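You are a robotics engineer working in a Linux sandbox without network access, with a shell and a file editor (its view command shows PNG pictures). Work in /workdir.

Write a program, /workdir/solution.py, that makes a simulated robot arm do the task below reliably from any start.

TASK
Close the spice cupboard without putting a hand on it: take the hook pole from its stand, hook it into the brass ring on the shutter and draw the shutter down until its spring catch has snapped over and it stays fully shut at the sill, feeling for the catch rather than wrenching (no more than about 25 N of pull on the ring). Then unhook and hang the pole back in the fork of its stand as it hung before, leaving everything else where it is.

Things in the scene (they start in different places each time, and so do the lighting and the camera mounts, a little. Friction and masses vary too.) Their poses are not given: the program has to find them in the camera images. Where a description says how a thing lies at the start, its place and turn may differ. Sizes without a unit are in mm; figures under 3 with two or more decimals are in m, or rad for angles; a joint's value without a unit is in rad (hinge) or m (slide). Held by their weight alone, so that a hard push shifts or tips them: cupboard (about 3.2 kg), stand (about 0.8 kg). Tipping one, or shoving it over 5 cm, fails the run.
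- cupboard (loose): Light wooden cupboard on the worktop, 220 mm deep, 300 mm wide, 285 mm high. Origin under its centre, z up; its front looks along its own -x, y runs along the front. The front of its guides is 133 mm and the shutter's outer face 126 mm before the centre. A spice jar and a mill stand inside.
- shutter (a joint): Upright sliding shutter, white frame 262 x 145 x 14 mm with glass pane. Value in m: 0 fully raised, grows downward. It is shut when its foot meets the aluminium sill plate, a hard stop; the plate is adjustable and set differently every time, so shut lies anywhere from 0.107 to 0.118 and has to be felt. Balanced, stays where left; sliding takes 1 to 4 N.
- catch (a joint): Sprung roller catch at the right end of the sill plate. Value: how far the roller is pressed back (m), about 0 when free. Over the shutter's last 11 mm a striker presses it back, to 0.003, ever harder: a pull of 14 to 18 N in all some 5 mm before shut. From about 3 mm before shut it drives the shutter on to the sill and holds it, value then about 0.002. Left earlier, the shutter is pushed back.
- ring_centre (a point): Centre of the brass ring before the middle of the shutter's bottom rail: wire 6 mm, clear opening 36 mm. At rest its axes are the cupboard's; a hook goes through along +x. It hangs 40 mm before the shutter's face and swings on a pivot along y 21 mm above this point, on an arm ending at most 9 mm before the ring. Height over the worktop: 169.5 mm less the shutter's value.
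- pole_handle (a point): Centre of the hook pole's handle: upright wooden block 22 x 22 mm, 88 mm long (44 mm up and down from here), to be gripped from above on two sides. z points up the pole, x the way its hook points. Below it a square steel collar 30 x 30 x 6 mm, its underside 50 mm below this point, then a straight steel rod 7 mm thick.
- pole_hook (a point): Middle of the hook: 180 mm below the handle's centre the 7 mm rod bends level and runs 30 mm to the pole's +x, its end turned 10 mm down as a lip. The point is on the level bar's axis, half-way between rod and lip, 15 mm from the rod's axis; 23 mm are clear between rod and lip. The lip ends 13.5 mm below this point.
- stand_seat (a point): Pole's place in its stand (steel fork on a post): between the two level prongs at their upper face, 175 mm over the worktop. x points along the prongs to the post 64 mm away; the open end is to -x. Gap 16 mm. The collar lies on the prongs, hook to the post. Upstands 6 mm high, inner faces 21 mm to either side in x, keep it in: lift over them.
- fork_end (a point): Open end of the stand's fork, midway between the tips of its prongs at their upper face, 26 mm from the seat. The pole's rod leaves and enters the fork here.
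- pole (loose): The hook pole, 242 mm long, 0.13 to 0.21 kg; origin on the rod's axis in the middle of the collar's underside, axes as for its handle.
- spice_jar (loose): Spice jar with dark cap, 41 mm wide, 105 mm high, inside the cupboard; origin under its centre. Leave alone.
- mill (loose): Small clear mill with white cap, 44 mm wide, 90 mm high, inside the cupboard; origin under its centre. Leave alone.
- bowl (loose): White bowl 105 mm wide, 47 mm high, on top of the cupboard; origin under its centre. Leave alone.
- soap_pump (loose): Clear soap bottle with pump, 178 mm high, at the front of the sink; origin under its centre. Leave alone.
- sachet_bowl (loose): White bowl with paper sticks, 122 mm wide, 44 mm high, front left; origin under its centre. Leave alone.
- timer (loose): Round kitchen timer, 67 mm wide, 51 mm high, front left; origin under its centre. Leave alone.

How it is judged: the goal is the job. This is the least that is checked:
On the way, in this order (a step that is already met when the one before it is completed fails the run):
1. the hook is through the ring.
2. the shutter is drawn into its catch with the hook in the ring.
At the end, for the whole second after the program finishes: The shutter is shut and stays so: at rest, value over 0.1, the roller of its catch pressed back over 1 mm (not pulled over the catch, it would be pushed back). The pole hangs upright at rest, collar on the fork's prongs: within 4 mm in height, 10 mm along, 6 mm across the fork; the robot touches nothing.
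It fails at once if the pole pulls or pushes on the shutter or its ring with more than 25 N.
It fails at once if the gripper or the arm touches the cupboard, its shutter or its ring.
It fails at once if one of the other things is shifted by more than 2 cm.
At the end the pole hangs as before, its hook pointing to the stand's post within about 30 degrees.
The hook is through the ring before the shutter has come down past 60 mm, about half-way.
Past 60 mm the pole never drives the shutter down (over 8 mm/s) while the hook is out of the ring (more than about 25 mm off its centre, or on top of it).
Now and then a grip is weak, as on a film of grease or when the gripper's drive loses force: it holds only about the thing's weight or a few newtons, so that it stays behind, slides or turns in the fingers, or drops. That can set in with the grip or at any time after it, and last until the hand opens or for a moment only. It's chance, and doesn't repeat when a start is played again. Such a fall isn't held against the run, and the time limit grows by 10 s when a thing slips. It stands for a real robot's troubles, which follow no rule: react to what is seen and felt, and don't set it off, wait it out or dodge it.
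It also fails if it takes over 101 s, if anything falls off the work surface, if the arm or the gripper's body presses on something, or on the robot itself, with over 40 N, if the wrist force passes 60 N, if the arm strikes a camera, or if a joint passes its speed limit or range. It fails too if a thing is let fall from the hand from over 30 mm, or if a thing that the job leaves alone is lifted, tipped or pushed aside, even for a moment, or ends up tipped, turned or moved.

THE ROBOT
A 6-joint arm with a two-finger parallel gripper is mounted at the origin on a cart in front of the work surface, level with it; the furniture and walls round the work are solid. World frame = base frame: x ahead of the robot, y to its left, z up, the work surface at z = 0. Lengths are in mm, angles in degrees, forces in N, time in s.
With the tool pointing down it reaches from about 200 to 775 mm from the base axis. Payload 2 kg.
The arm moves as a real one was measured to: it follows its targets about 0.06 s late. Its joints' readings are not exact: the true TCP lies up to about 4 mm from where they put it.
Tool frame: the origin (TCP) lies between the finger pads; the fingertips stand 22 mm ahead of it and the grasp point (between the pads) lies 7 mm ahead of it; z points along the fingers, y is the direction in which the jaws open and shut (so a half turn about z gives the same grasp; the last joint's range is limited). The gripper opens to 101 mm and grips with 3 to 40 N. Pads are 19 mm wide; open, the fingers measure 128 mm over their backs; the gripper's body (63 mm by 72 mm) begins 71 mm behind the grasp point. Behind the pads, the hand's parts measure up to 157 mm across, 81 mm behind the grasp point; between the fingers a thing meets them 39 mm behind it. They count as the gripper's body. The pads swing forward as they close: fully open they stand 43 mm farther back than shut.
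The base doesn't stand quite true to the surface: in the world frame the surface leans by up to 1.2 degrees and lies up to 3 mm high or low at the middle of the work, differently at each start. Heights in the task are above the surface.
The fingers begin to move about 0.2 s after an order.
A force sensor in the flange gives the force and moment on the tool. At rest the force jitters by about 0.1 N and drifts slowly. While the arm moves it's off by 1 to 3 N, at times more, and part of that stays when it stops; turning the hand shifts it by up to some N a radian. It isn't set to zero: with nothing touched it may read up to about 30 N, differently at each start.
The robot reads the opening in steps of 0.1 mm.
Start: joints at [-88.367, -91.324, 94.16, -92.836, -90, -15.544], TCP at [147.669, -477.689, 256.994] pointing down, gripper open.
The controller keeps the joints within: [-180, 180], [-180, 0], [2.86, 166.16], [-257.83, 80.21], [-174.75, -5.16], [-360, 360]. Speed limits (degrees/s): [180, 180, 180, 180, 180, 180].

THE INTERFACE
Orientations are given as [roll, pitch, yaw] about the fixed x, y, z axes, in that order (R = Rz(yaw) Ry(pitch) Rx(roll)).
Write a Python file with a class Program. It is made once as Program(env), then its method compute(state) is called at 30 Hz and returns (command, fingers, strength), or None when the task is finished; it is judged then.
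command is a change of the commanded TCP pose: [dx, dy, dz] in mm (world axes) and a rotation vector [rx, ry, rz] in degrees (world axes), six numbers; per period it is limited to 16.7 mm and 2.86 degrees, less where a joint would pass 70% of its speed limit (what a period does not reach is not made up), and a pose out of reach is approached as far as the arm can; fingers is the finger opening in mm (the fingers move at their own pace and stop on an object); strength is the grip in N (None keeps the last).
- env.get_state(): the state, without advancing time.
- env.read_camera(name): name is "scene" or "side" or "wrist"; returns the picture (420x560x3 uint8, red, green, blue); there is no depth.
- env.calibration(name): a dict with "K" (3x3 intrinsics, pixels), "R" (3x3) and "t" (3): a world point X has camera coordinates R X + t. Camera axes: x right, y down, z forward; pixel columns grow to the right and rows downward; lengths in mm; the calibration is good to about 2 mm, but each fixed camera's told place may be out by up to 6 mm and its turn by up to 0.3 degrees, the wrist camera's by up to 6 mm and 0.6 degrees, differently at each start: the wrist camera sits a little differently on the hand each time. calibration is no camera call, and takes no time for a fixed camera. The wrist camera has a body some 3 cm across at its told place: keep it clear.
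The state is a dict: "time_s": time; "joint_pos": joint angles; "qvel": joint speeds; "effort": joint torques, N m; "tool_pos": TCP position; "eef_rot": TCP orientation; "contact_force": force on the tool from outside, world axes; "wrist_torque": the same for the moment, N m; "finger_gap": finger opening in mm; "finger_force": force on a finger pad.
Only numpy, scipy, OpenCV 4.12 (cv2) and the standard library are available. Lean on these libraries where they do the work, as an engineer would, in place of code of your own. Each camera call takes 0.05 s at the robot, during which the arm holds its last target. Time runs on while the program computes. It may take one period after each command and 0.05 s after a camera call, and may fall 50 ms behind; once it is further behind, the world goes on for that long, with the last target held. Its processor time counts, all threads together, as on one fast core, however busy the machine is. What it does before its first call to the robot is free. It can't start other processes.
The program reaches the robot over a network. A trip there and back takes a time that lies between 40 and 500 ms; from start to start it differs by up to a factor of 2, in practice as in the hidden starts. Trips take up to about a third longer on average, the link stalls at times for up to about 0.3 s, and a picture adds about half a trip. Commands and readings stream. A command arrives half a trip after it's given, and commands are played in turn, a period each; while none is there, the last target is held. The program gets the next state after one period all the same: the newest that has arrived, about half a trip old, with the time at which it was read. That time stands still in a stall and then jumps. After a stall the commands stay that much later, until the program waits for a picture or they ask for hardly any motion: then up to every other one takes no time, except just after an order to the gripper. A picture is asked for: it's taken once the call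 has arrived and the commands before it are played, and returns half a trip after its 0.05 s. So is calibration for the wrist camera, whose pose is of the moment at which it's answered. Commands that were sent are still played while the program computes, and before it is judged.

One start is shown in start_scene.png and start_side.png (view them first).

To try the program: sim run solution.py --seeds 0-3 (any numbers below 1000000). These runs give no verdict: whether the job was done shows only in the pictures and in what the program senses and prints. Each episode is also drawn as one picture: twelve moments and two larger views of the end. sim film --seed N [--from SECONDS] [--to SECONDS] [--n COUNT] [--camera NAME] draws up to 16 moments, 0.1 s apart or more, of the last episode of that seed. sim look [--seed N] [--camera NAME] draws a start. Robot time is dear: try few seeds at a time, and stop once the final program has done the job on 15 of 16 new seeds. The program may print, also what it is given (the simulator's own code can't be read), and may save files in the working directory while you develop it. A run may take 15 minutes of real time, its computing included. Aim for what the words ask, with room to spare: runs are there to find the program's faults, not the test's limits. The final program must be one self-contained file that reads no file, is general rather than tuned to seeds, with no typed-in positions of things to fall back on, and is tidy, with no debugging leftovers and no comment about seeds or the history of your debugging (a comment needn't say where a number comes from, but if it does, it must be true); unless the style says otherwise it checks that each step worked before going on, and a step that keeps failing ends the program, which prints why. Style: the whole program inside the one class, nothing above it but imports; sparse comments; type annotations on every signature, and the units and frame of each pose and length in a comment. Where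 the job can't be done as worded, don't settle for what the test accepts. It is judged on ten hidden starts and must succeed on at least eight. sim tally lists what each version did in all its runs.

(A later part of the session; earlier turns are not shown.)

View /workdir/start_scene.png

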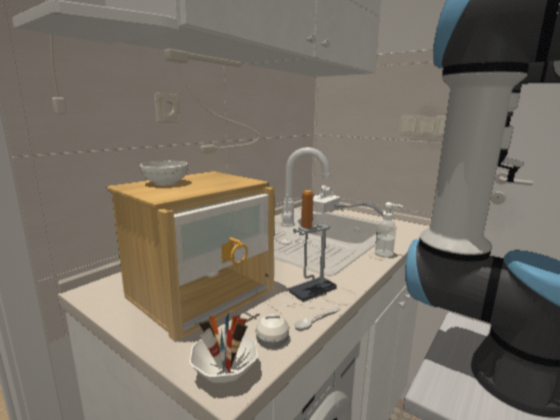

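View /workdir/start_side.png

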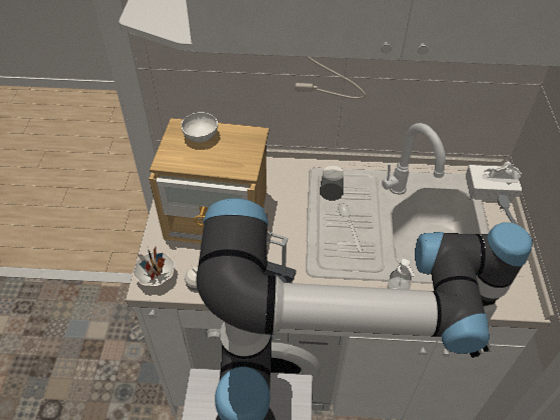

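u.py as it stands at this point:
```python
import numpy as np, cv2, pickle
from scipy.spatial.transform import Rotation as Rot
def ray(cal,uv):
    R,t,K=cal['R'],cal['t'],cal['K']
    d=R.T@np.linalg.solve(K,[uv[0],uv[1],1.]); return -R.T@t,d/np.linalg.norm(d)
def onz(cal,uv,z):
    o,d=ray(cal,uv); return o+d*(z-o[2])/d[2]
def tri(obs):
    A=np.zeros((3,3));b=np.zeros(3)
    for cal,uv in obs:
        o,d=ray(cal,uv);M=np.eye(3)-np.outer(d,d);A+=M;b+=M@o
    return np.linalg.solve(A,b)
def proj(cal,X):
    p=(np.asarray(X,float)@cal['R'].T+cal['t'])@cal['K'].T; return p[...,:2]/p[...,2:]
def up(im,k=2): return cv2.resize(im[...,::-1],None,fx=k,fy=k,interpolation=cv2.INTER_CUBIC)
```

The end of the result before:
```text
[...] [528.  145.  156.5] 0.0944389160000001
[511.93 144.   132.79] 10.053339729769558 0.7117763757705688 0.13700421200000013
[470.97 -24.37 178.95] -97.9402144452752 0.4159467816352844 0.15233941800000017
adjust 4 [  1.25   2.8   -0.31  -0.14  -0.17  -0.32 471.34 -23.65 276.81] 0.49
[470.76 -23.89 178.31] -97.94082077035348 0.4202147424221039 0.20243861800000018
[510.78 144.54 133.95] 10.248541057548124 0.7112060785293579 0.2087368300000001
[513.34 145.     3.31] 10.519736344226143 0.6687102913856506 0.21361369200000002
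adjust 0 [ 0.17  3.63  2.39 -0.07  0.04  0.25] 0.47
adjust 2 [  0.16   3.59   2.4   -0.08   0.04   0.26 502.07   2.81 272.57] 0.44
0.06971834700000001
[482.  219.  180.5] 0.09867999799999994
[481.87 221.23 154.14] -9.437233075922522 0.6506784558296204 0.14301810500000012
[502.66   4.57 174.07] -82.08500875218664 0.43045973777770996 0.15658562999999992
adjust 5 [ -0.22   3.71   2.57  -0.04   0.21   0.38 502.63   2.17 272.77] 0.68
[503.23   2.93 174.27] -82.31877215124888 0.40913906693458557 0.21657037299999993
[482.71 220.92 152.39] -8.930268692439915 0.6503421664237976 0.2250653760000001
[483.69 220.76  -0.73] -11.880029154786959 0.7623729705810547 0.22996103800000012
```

```bash
cd /workdir; cat solution.py wrap.txt > dev.py; sim run dev.py --seeds 0
cat > show.py <<'E'
from u import *
import sys,glob
def load(k): return pickle.load(open(sorted(glob.glob('d/r_*'))[k],'rb'))
def plot(d,t0=0,t1=200,fn='m0.png'):
    L=[l for l in d['log'] if t0<=l[0]['time_s']<=t1]
    t=np.array([l[0]['time_s'] for l in L]);W=1600;out=[]
    F=np.array([l[0]['contact_force'] for l in L]);M=np.array([l[0]['wrist_torque'] for l in L])
    for nm,Y in (('F',F-F[0]),('M',M-M[0]),('z',np.array([[l[0]['tool_pos'][2],l[1][2,3]] for l in L])),('gap',np.array([[l[0]['finger_gap'],l[0]['finger_force']] for l in L]))):
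        im=np.full((260,W,3),255,np.uint8);lo,hi=Y.min(),Y.max()+1e-3
        for v in np.linspace(lo,hi,6): y=int(250-(v-lo)/(hi-lo)*235);cv2.line(im,(0,y),(W,y),(220,)*3);cv2.putText(im,f'{nm} {v:.2f}',(0,y),0,.4,(0,0,0))
        for v in np.arange(np.ceil(t[0]),t[-1],1 if t[-1]-t[0]<30 else 5): x=int((v-t[0])/(t[-1]-t[0])*W);cv2.line(im,(x,0),(x,260),(220,)*3);cv2.putText(im,f'{v:.0f}',(x,10),0,.4,(0,0,0))
        for j in range(Y.shape[1]): cv2.polylines(im,[np.c_[(t-t[0])/(t[-1]-t[0])*W,250-(Y[:,j]-lo)/(hi-lo)*235].astype(np.int32)],False,[(0,0,255),(0,160,0),(255,0,0)][j])
        out.append(im)
    cv2.imwrite(fn,np.vstack(out))
def shots(d,a=0,b=99,fn='m.png'):
    ims=[]
    for i,(c,im,st) in list(enumerate(d['shots']))[a:b]:
        im=im[...,::-1].copy();cv2.putText(im,f"{i} t={st['time_s']:.1f}",(5,20),0,.7,(0,0,255),2);ims.append(im)
    while len(ims)%4: ims.append(ims[0]*0)
    cv2.imwrite(fn,np.vstack([np.hstack(ims[i:i+4]) for i in range(0,len(ims),4)]))
if __name__=='__main__':
    a=[int(x) for x in sys.argv[1:]];d=load(a[0]);shots(d,*a[1:3]);plot(d,*a[3:5])
E
python3 show.py -1 5 25
```

View /workdir/m.png

View /workdir/m0.png

```text
seed 0: ran (54.0 s, 0.32 s of it while the program computed)
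  peaks (forces smoothed over 0.04 s; joint_speed as a share of its limit): {'wrist_N': 11.11, 'joint_speed': 0.57}
  printed:
    adjust 0 [ 0.95  2.89 -0.12 -0.07 -0.02 -0.25] 0.46
    adjust 2 [  1.03   2.87  -0.13  -0.07  -0.03  -0.18 472.82 -24.58 274.94] 0.62
    ring [530.  143.  156.5] [510.6 143.8 134.6] 11.40462495232996 0.7327901124954224
    stand [472.4 -26.  176.4] -98.02497872703314 0.4199664294719696
    adjust 5 [  1.94   2.53  -0.03  -0.22  -0.36  -0.21 472.11 -23.26 275.02] 0.65
    stand [471.5 -23.5 176.5] -98.06710419206019 0.34681466221809387
    ring [509.  145.4 136.4] 10.931658283840942 0.7212330102920532
    foot [513.1 146.2   1.5] 10.556647856658065 0.6706444621086121
    {'time_s': 14.8167, 'joint_pos': array([-19.29, -95.13,  98.73, -93.64, -90.  , 258.78]), 'qvel': array([-0.03,  0.03, -0.06,  0.01, -0.05,  0.05]), 'effort': array([ -0.26, -17.15, -21.2 ,  -2.14,  -0.01,   0.  ]), 'tool_pos': array([472.23, -23.33, 250.27]), 'eef_rot': array([179.96,   0.01,  81.93]), 'contact_force': array([  0.82,  -1.71, -25.81]), 'wrist_torque': array([-0.17, -0.26,  0.01]), 'finger_force': 35.390594601631165, 'finger_gap': 21.156000000000002}
    13.656615976411455 1.8500446980804277
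    /workdir/d/r_000_2222_84.pkl
seed 0 drawn, picture: /workdir/pics/film_5_0.png
1 run
```

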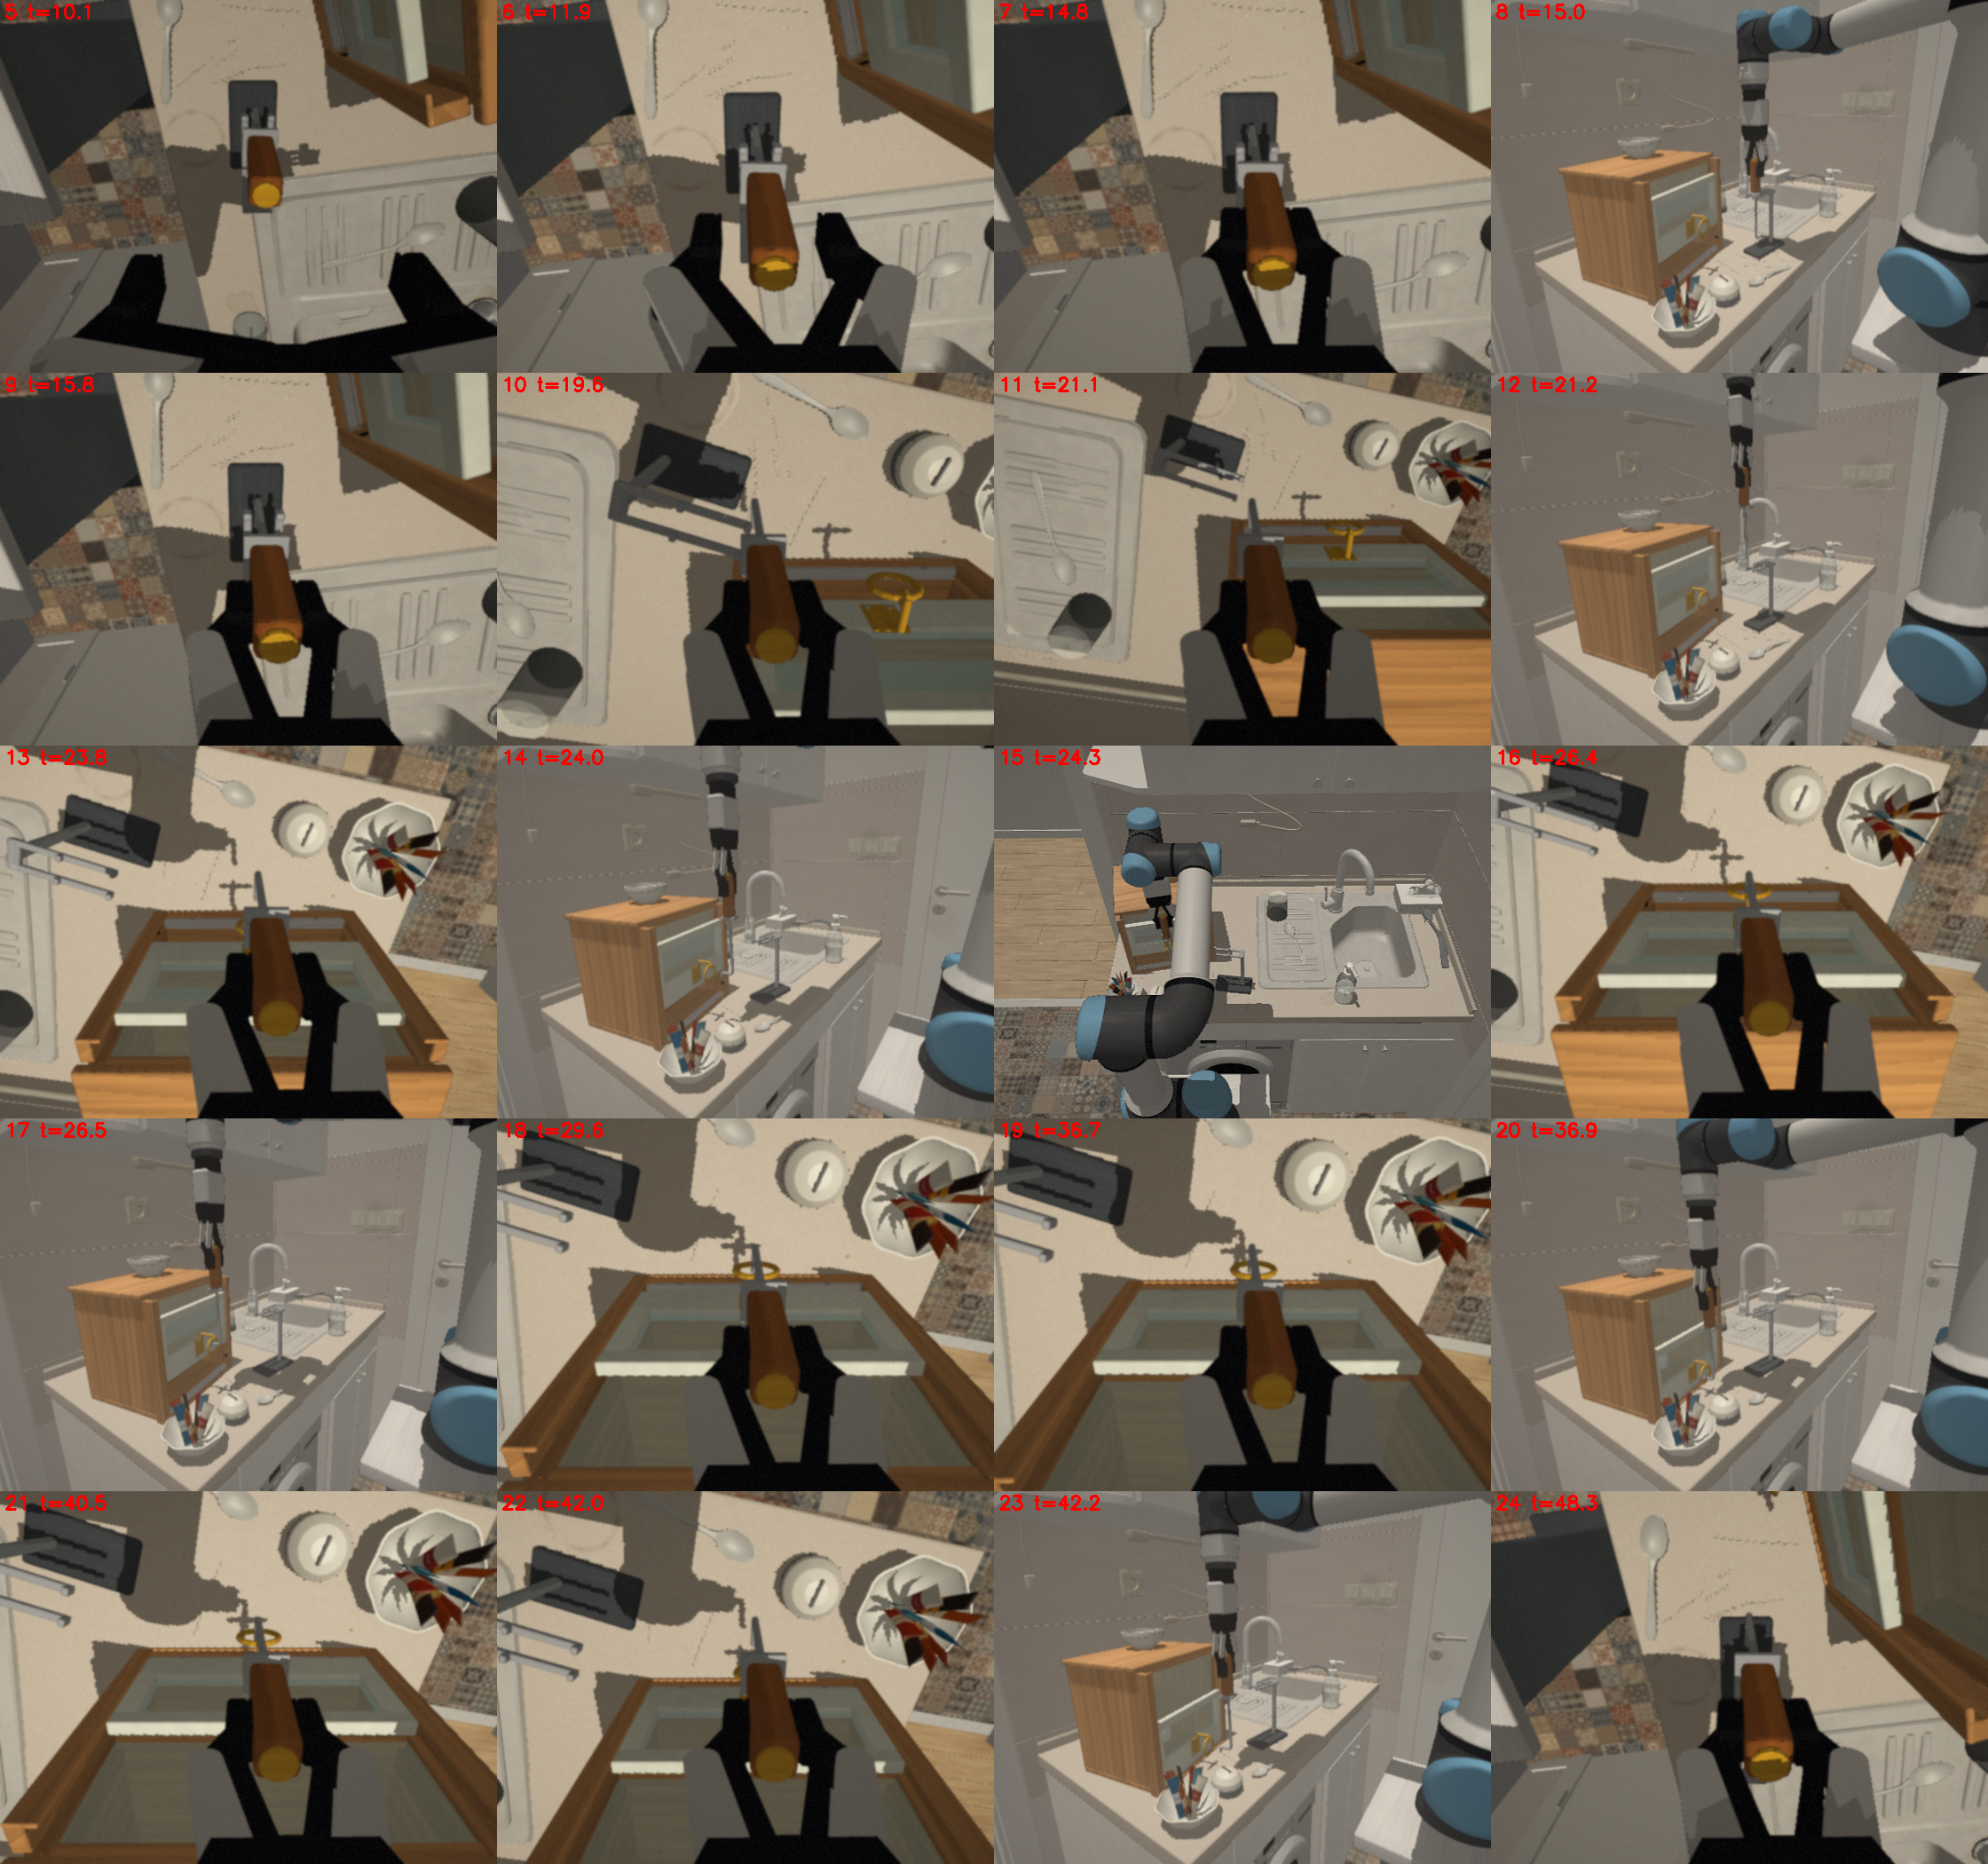

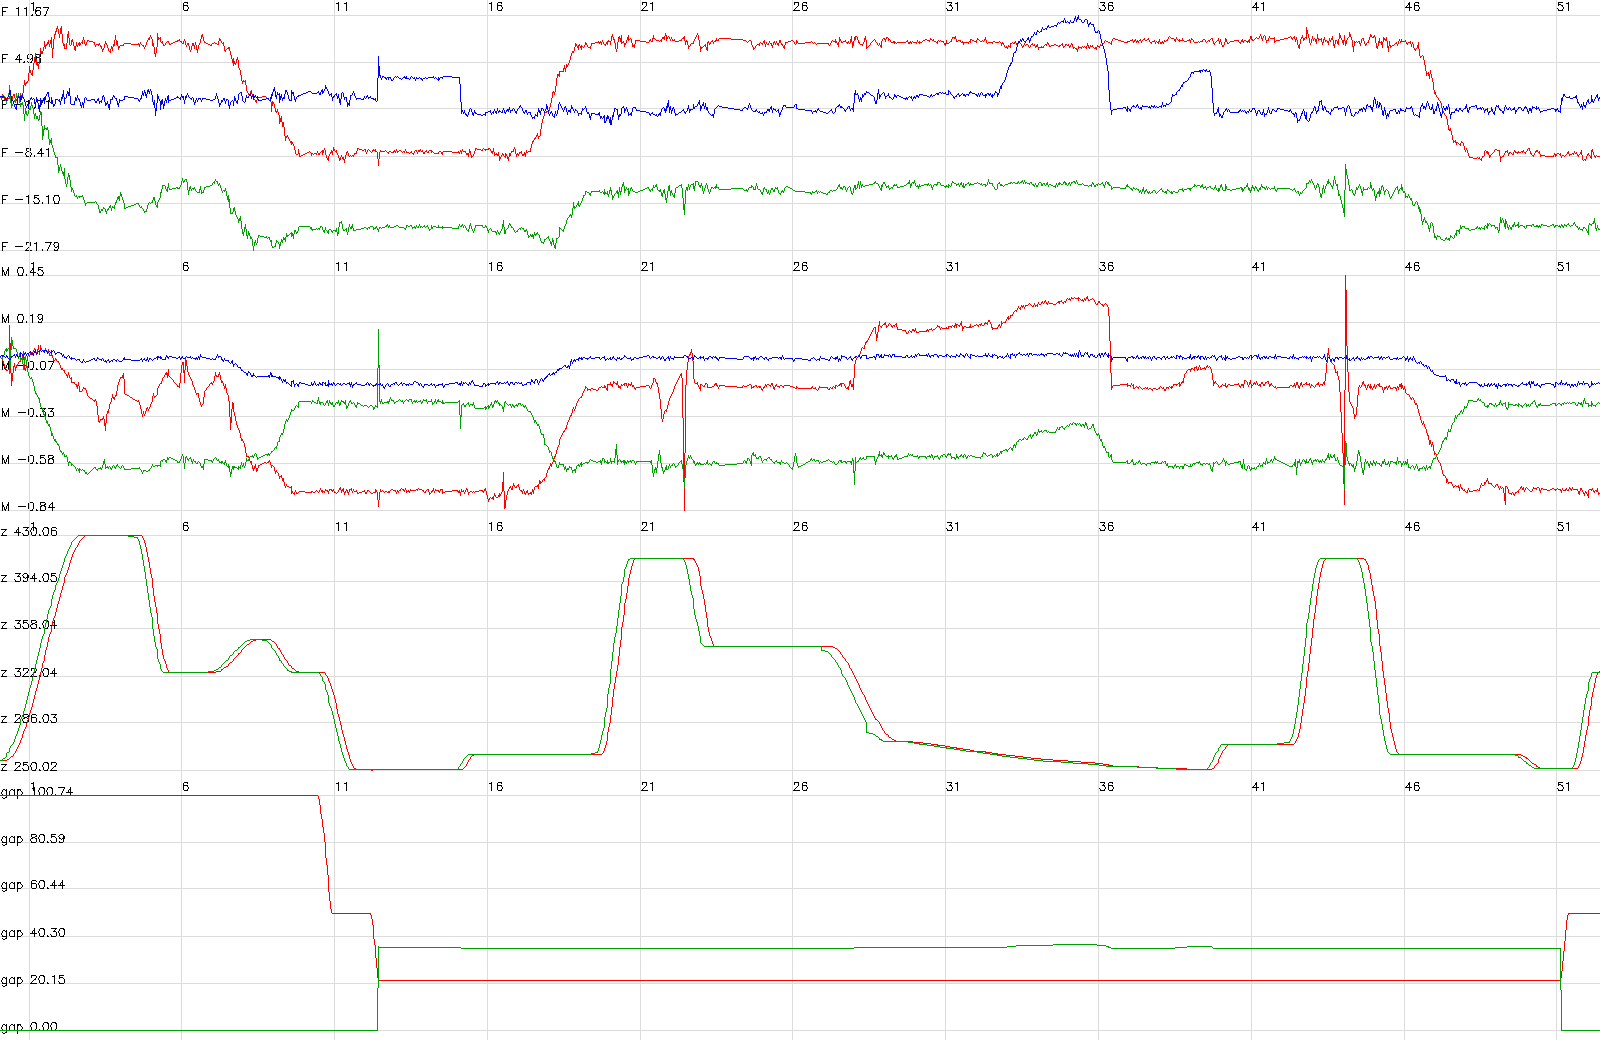

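```bash
cd /workdir; python3 -c "
from show import *
np.set_printoptions(precision=2,suppress=True,linewidth=170)
d=load(-1)
def pr(a,b,k):
  for st,T,f in [l for l in d['log'] if a<=l[0]['time_s']<=b][::k]: print('%.2f'%st['time_s'],st['tool_pos'],T[:3,3]-st['tool_pos'],st['contact_force'],st['wrist_torque'],st['eef_rot'])
pr(22.1,22.8,1);print();pr(43.8,44.3,1);print();pr(32.4,40,5);print();pr(12.2,15.5,8)
"
```

View /workdir/pics/film_5_0.png

```text
22.12 [460.91  75.79 411.89] [-6.53 35.01  0.13] [ 16.89   2.68 -30.13] [ 0.4  -0.62  0.17] [ 179.99   -0.03 -169.45]
22.15 [460.02  80.56 411.9 ] [-6.57 35.26  0.13] [ 16.66   3.92 -31.08] [ 0.42 -0.63  0.16] [ 179.99   -0.03 -169.45]
22.15 [460.02  80.56 411.9 ] [-7.42 39.81  0.13] [ 16.66   3.92 -31.08] [ 0.42 -0.63  0.16] [ 179.99   -0.03 -169.45]
22.15 [460.02  80.56 411.9 ] [-8.17 43.85  0.13] [ 16.66   3.92 -31.08] [ 0.42 -0.63  0.16] [ 179.99   -0.03 -169.45]
22.15 [460.02  80.56 411.9 ] [-8.81 47.29  0.13] [ 16.66   3.92 -31.08] [ 0.42 -0.63  0.16] [ 179.99   -0.03 -169.45]
22.15 [460.02  80.56 411.9 ] [-9.34 50.08  0.13] [ 16.66   3.92 -31.08] [ 0.42 -0.63  0.16] [ 179.99   -0.03 -169.45]
22.15 [460.02  80.56 411.9 ] [-9.72 52.16  0.13] [ 16.66   3.92 -31.08] [ 0.42 -0.63  0.16] [ 179.99   -0.03 -169.45]
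22.35 [455.23 105.73 411.99] [-5.17 28.28  0.03] [ 16.83   4.43 -30.51] [ 0.48 -0.6   0.16] [ 179.98   -0.01 -169.38]
22.38 [455.26 105.71 411.97] [-5.28 28.75  0.06] [ 17.07   3.64 -30.36] [ 0.43 -0.63  0.16] [ 179.99   -0.02 -169.4 ]
22.42 [455.28 105.74 411.92] [-5.31 28.72 -0.34] [ 17.09   1.53 -30.17] [ 0.04 -0.66  0.16] [ 179.99   -0.02 -169.41]
22.44 [455.12 106.8  411.89] [-5.14 27.66 -1.57] [ 17.4    0.26 -30.56] [-0.27 -0.75  0.17] [-179.99   -0.03 -169.45]
22.49 [454.08 112.67 411.83] [-4.1  21.79 -3.52] [ 16.19   3.14 -30.69] [ 0.36 -0.64  0.17] [-179.99   -0.03 -169.49]
22.52 [453.19 117.36 411.84] [-3.21 17.1  -6.2 ] [ 16.81   4.05 -30.43] [ 0.47 -0.61  0.16] [ 179.99   -0.03 -169.48]
22.56 [452.34 121.74 411.88] [-2.37 12.72 -9.46] [ 16.71   3.62 -30.24] [ 0.52 -0.6   0.16] [ 179.99   -0.03 -169.47]
22.59 [451.6  125.61 411.91] [ -1.63   8.84 -13.19] [ 15.72   4.42 -29.6 ] [ 0.57 -0.57  0.15] [ 179.99   -0.02 -169.45]
22.62 [450.98 128.88 411.9 ] [ -1.     5.58 -17.28] [ 15.97   3.8  -30.63] [ 0.59 -0.59  0.15] [ 179.99   -0.03 -169.44]
22.66 [450.49 131.41 411.96] [ -0.51   3.05 -21.74] [ 16.15   4.33 -30.11] [ 0.59 -0.57  0.15] [ 179.99   -0.02 -169.43]
22.69 [450.17 133.16 411.94] [ -0.19   1.29 -26.34] [ 16.44   4.48 -30.15] [ 0.61 -0.58  0.16] [ 179.99   -0.02 -169.42]
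22.73 [449.96 134.31 411.88] [  0.02   0.15 -31.03] [ 16.46   4.54 -29.99] [ 0.53 -0.6   0.15] [ 179.99   -0.02 -169.41]
22.76 [449.94 134.53 411.66] [  0.04  -0.07 -35.6 ] [ 16.32   4.11 -29.38] [ 0.47 -0.61  0.15] [ 179.99   -0.01 -169.42]
22.78 [449.94 134.58 411.1 ] [  0.03  -0.13 -39.79] [ 16.96   3.55 -30.01] [ 0.44 -0.6   0.17] [ 180.     -0.01 -169.42]

43.81 [456.89  97.26 411.94] [  6.57 -35.15   0.09] [ 16.67   4.25 -29.69] [ 0.49 -0.59  0.16] [ 179.99   -0.02 -169.43]
43.83 [457.74  92.73 411.92] [  6.88 -36.81   0.11] [ 16.52   4.41 -29.7 ] [ 0.48 -0.58  0.16] [ 179.99   -0.02 -169.43]
43.87 [458.89  86.53 411.94] [  6.84 -36.6    0.09] [ 16.2    2.94 -30.09] [ 0.46 -0.6   0.15] [ 179.99   -0.02 -169.43]
43.88 [459.19  84.95 411.92] [  7.6  -40.75   0.11] [ 17.75   3.04 -30.07] [ 0.44 -0.62  0.16] [ 179.99   -0.02 -169.43]
43.88 [459.19  84.95 411.92] [  8.61 -46.15   0.11] [ 17.75   3.04 -30.07] [ 0.44 -0.62  0.16] [ 179.99   -0.02 -169.43]
43.88 [459.19  84.95 411.92] [  9.54 -51.16   0.11] [ 17.75   3.04 -30.07] [ 0.44 -0.62  0.16] [ 179.99   -0.02 -169.43]
44.00 [463.61  61.29 411.89] [  5.97 -32.05   0.13] [ 16.17   0.89 -29.91] [-0.01 -0.64  0.15] [ 179.99   -0.02 -169.45]
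44.03 [464.39  57.14 411.83] [  5.94 -31.93   0.2 ] [ 17.46  -0.04 -29.96] [-0.24 -0.75  0.16] [-179.98   -0.04 -169.49]
44.08 [464.73  55.29 411.71] [  6.25 -33.53   0.31] [ 16.09   7.28 -30.97] [ 1.02 -0.49  0.15] [ 180.     -0.05 -169.51]
44.11 [465.23  52.42 411.89] [  6.27 -33.45   0.14] [ 16.51   5.97 -30.04] [ 0.86 -0.51  0.15] [ 179.97   -0.02 -169.45]
44.12 [465.64  50.12 411.96] [  6.24 -33.23   0.06] [ 16.72   6.04 -30.11] [ 0.7  -0.56  0.17] [ 179.97   -0.02 -169.44]
44.17 [466.9   43.54 412.  ] [  5.23 -27.94   0.03] [ 17.28   4.99 -29.63] [ 0.42 -0.61  0.15] [ 179.99   -0.01 -169.42]
44.20 [467.9   38.23 411.94] [  4.31 -23.08   0.08] [ 17.32   3.73 -29.66] [ 0.34 -0.62  0.15] [ 179.99   -0.02 -169.43]
44.23 [468.6   34.46 411.92] [  3.88 -19.25   0.1 ] [ 17.9    3.55 -29.68] [ 0.33 -0.61  0.14] [ 179.99   -0.02 -169.44]
44.27 [469.66  28.72 411.87] [  3.52 -13.38   0.16] [ 17.13   3.7  -31.02] [ 0.31 -0.62  0.15] [ 179.99   -0.03 -169.45]
44.30 [470.39  24.75 411.86] [ 3.74 -9.24  0.16] [ 16.68   3.66 -31.05] [ 0.29 -0.63  0.15] [ 179.99   -0.03 -169.45]

32.41 [490.28 142.11 263.35] [-0.   -0.14 -0.93] [ 16.57   5.11 -27.89] [ 0.77 -0.57  0.18] [ 179.98    0.   -169.44]
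32.58 [490.28 142.06 262.75] [ 0.   -0.1  -0.93] [ 16.68   4.22 -28.13] [ 0.73 -0.57  0.17] [ 179.98    0.   -169.44]
32.74 [490.28 142.09 262.15] [ 0.   -0.12 -0.93] [ 16.69   4.79 -27.78] [ 0.75 -0.57  0.16] [ 179.98    0.   -169.44]
32.88 [490.32 142.08 261.74] [-0.03 -0.11 -1.11] [ 16.35   4.22 -26.31] [ 0.76 -0.55  0.16] [ 179.99    0.01 -169.44]
33.07 [490.4  142.08 261.24] [-0.12 -0.12 -1.22] [ 16.13   4.6  -24.3 ] [ 0.78 -0.54  0.16] [ 179.99    0.04 -169.44]
33.25 [490.5  142.1  260.78] [-0.22 -0.13 -1.24] [ 16.31   4.73 -22.05] [ 0.82 -0.51  0.17] [ 179.99    0.07 -169.44]
33.41 [490.57 142.12 260.38] [-0.29 -0.15 -1.31] [ 16.57   4.64 -20.68] [ 0.84 -0.48  0.19] [ 179.99    0.1  -169.44]
33.58 [490.6  142.1  259.84] [-0.32 -0.14 -1.26] [ 16.35   4.99 -20.53] [ 0.84 -0.47  0.18] [ 180.      0.11 -169.44]
33.74 [490.61 142.12 259.39] [-0.33 -0.16 -1.29] [ 15.84   4.5  -20.55] [ 0.87 -0.46  0.18] [ 180.      0.11 -169.44]
33.91 [490.62 142.13 258.93] [-0.34 -0.16 -1.31] [ 16.25   4.22 -19.24] [ 0.86 -0.44  0.17] [ 180.      0.11 -169.44]
34.08 [490.65 142.11 258.5 ] [-0.37 -0.15 -1.23] [ 15.84   4.7  -19.13] [ 0.86 -0.44  0.17] [ 180.      0.12 -169.44]
34.23 [490.64 142.14 258.17] [-0.36 -0.17 -1.26] [ 16.1    4.65 -18.83] [ 0.87 -0.43  0.16] [ 180.      0.12 -169.44]
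34.39 [490.67 142.13 257.81] [-0.39 -0.17 -1.26] [ 15.97   4.42 -18.54] [ 0.86 -0.44  0.18] [ 180.      0.13 -169.44]
34.58 [490.66 142.14 257.52] [-0.37 -0.17 -1.1 ] [ 16.25   4.07 -18.23] [ 0.86 -0.45  0.17] [ 180.      0.13 -169.44]
34.73 [490.67 142.13 257.42] [-0.38 -0.17 -1.24] [ 16.06   4.68 -17.96] [ 0.87 -0.42  0.18] [ 180.      0.13 -169.44]
34.91 [490.68 142.14 257.08] [-0.4  -0.17 -1.26] [ 16.05   4.51 -17.53] [ 0.87 -0.42  0.18] [ 180.      0.14 -169.44]
35.08 [490.7  142.16 256.73] [-0.41 -0.19 -1.27] [ 15.99   4.3  -17.48] [ 0.88 -0.4   0.18] [ 180.      0.14 -169.43]
35.25 [490.7  142.13 256.42] [-0.42 -0.17 -1.31] [ 15.63   4.55 -16.91] [ 0.89 -0.39  0.17] [ 180.      0.14 -169.44]
35.39 [490.68 142.14 256.2 ] [-0.4  -0.17 -1.21] [ 15.87   4.47 -17.4 ] [ 0.89 -0.4   0.2 ] [ 180.      0.14 -169.44]
35.57 [490.71 142.14 256.04] [-0.42 -0.17 -1.29] [ 15.75   4.33 -17.38] [ 0.88 -0.39  0.18] [ 180.      0.15 -169.44]
35.73 [490.69 142.14 255.68] [-0.41 -0.18 -1.29] [ 16.14   4.36 -17.72] [ 0.89 -0.42  0.17] [ 180.      0.14 -169.44]
35.91 [490.67 142.12 255.29] [-0.39 -0.16 -1.26] [ 15.82   4.13 -19.14] [ 0.87 -0.44  0.16] [ 180.      0.13 -169.44]
36.08 [490.63 142.12 254.92] [-0.35 -0.15 -1.25] [ 16.18   4.46 -19.78] [ 0.87 -0.49  0.16] [ 180.      0.12 -169.44]
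36.23 [490.55 142.12 254.4 ] [-0.27 -0.16 -1.22] [ 16.8    4.76 -22.15] [ 0.87 -0.53  0.19] [ 179.99    0.09 -169.44]
36.41 [490.23 142.   253.23] [ 0.05 -0.04 -0.4 ] [ 16.2    4.19 -30.86] [ 0.39 -0.57  0.17] [ 179.99   -0.01 -169.44]
36.96 [490.19 141.97 252.66] [ 0.09 -0.    0.  ] [ 16.7    4.14 -29.66] [ 0.41 -0.61  0.15] [ 179.99   -0.03 -169.44]
37.14 [490.22 141.97 252.53] [ 0.06 -0.   -0.07] [ 16.55   3.84 -29.58] [ 0.42 -0.61  0.15] [ 179.99   -0.02 -169.44]
37.29 [490.22 141.98 252.36] [ 0.06 -0.01 -0.09] [ 16.57   3.73 -29.66] [ 0.4  -0.61  0.15] [ 179.99   -0.03 -169.44]
37.47 [490.22 141.94 252.16] [ 0.06  0.02 -0.09] [ 16.88   4.02 -29.74] [ 0.4  -0.62  0.16] [ 180.     -0.03 -169.45]
37.63 [490.23 141.95 251.97] [ 0.06  0.02 -0.1 ] [ 17.13   3.2  -29.82] [ 0.39 -0.61  0.15] [ 179.99   -0.02 -169.45]
37.80 [490.23 141.93 251.75] [ 0.06  0.03 -0.09] [ 16.6    3.6  -29.89] [ 0.4  -0.61  0.16] [ 180.     -0.02 -169.45]
37.97 [490.21 141.96 251.52] [ 0.07  0.01 -0.06] [ 16.35   3.42 -29.91] [ 0.4  -0.61  0.16] [ 179.99   -0.03 -169.45]
38.13 [490.2  141.97 251.36] [ 0.08 -0.01 -0.09] [ 16.38   3.42 -29.73] [ 0.4  -0.61  0.17] [ 180.     -0.03 -169.44]
38.30 [490.24 141.96 251.21] [ 0.04  0.01 -0.14] [ 17.14   3.55 -29.38] [ 0.4  -0.63  0.16] [ 180.     -0.02 -169.45]
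38.47 [490.27 141.94 251.09] [ 0.01  0.03 -0.23] [ 17.06   3.47 -28.12] [ 0.42 -0.64  0.16] [-180.     -0.   -169.45]
38.63 [490.34 141.96 250.97] [-0.05  0.01 -0.3 ] [ 16.7    3.82 -27.35] [ 0.43 -0.64  0.16] [ 180.      0.01 -169.44]
38.77 [490.39 141.96 250.91] [-0.1   0.   -0.41] [ 16.84   3.47 -26.32] [ 0.43 -0.64  0.16] [-180.      0.03 -169.45]
38.97 [490.42 141.99 250.76] [-0.13 -0.02 -0.37] [ 16.94   3.94 -25.57] [ 0.5  -0.63  0.15] [-180.      0.04 -169.44]
39.12 [490.44 142.   250.71] [-0.16 -0.03 -0.37] [ 16.57   4.2  -24.77] [ 0.5  -0.62  0.15] [-180.      0.05 -169.44]
39.30 [490.46 141.99 250.7 ] [-0.18 -0.02 -0.36] [ 16.58   4.38 -24.58] [ 0.52 -0.61  0.15] [-179.99    0.05 -169.44]
39.47 [490.46 141.99 250.7 ] [-0.18 -0.02 -0.35] [ 16.89   4.05 -24.61] [ 0.51 -0.61  0.15] [-180.      0.05 -169.44]
39.63 [490.46 141.99 250.67] [-0.17 -0.02  2.14] [ 16.69   4.13 -24.56] [ 0.52 -0.62  0.15] [-180.      0.05 -169.44]
39.80 [490.17 141.95 251.96] [0.11 0.02 8.14] [ 16.28   3.89 -31.05] [ 0.42 -0.61  0.17] [ 180.     -0.03 -169.45]
39.97 [490.19 141.94 258.57] [0.09 0.03 8.81] [ 16.38   3.63 -31.11] [ 0.4  -0.62  0.16] [ 180.     -0.03 -169.45]

12.22 [472.11 -23.27 250.02] [-0.    0.01  0.  ] [  0.82  -1.49 -28.57] [-0.18 -0.3   0.01] [-180.     -0.     81.93]
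12.47 [472.24 -23.34 250.29] [-0.13  0.08 -0.26] [  0.7   -1.64 -25.38] [-0.18 -0.27  0.01] [179.96   0.01  81.93]
12.75 [472.23 -23.33 250.26] [-0.12  0.07 -0.24] [  0.74  -1.73 -25.57] [-0.17 -0.28  0.01] [179.96   0.01  81.93]
13.02 [472.24 -23.32 250.26] [-0.13  0.05 -0.23] [  1.26  -1.43 -25.65] [-0.18 -0.27  0.02] [179.96   0.01  81.93]
13.28 [472.24 -23.32 250.26] [-0.14  0.06 -0.24] [  0.87  -1.85 -25.52] [-0.17 -0.28  0.02] [179.96   0.01  81.93]
13.54 [472.22 -23.33 250.24] [-0.12  0.07 -0.22] [  0.71  -1.85 -25.6 ] [-0.16 -0.28  0.01] [179.97   0.01  81.93]
13.82 [472.24 -23.31 250.27] [-0.13  0.05 -0.25] [  1.26  -1.67 -25.68] [-0.16 -0.27  0.01] [179.96   0.01  81.93]
14.08 [472.23 -23.3  250.25] [-0.12  0.04 -0.23] [  0.88  -1.65 -25.59] [-0.16 -0.27  0.01] [179.96   0.01  81.93]
14.34 [472.24 -23.3  250.25] [-0.13  0.04 -0.22] [  0.7   -1.69 -25.71] [-0.16 -0.28  0.  ] [179.96   0.    81.93]
14.62 [472.23 -23.31 250.26] [-0.14  0.05 -0.06] [  0.98  -1.62 -25.52] [-0.17 -0.28  0.01] [179.96   0.    81.93]
15.25 [471.9  -23.33 251.85] [-0.24 -0.13  6.67] [  0.96  -1.36 -30.26] [-0.18 -0.3   0.02] [-179.97   -0.01   81.93]
```

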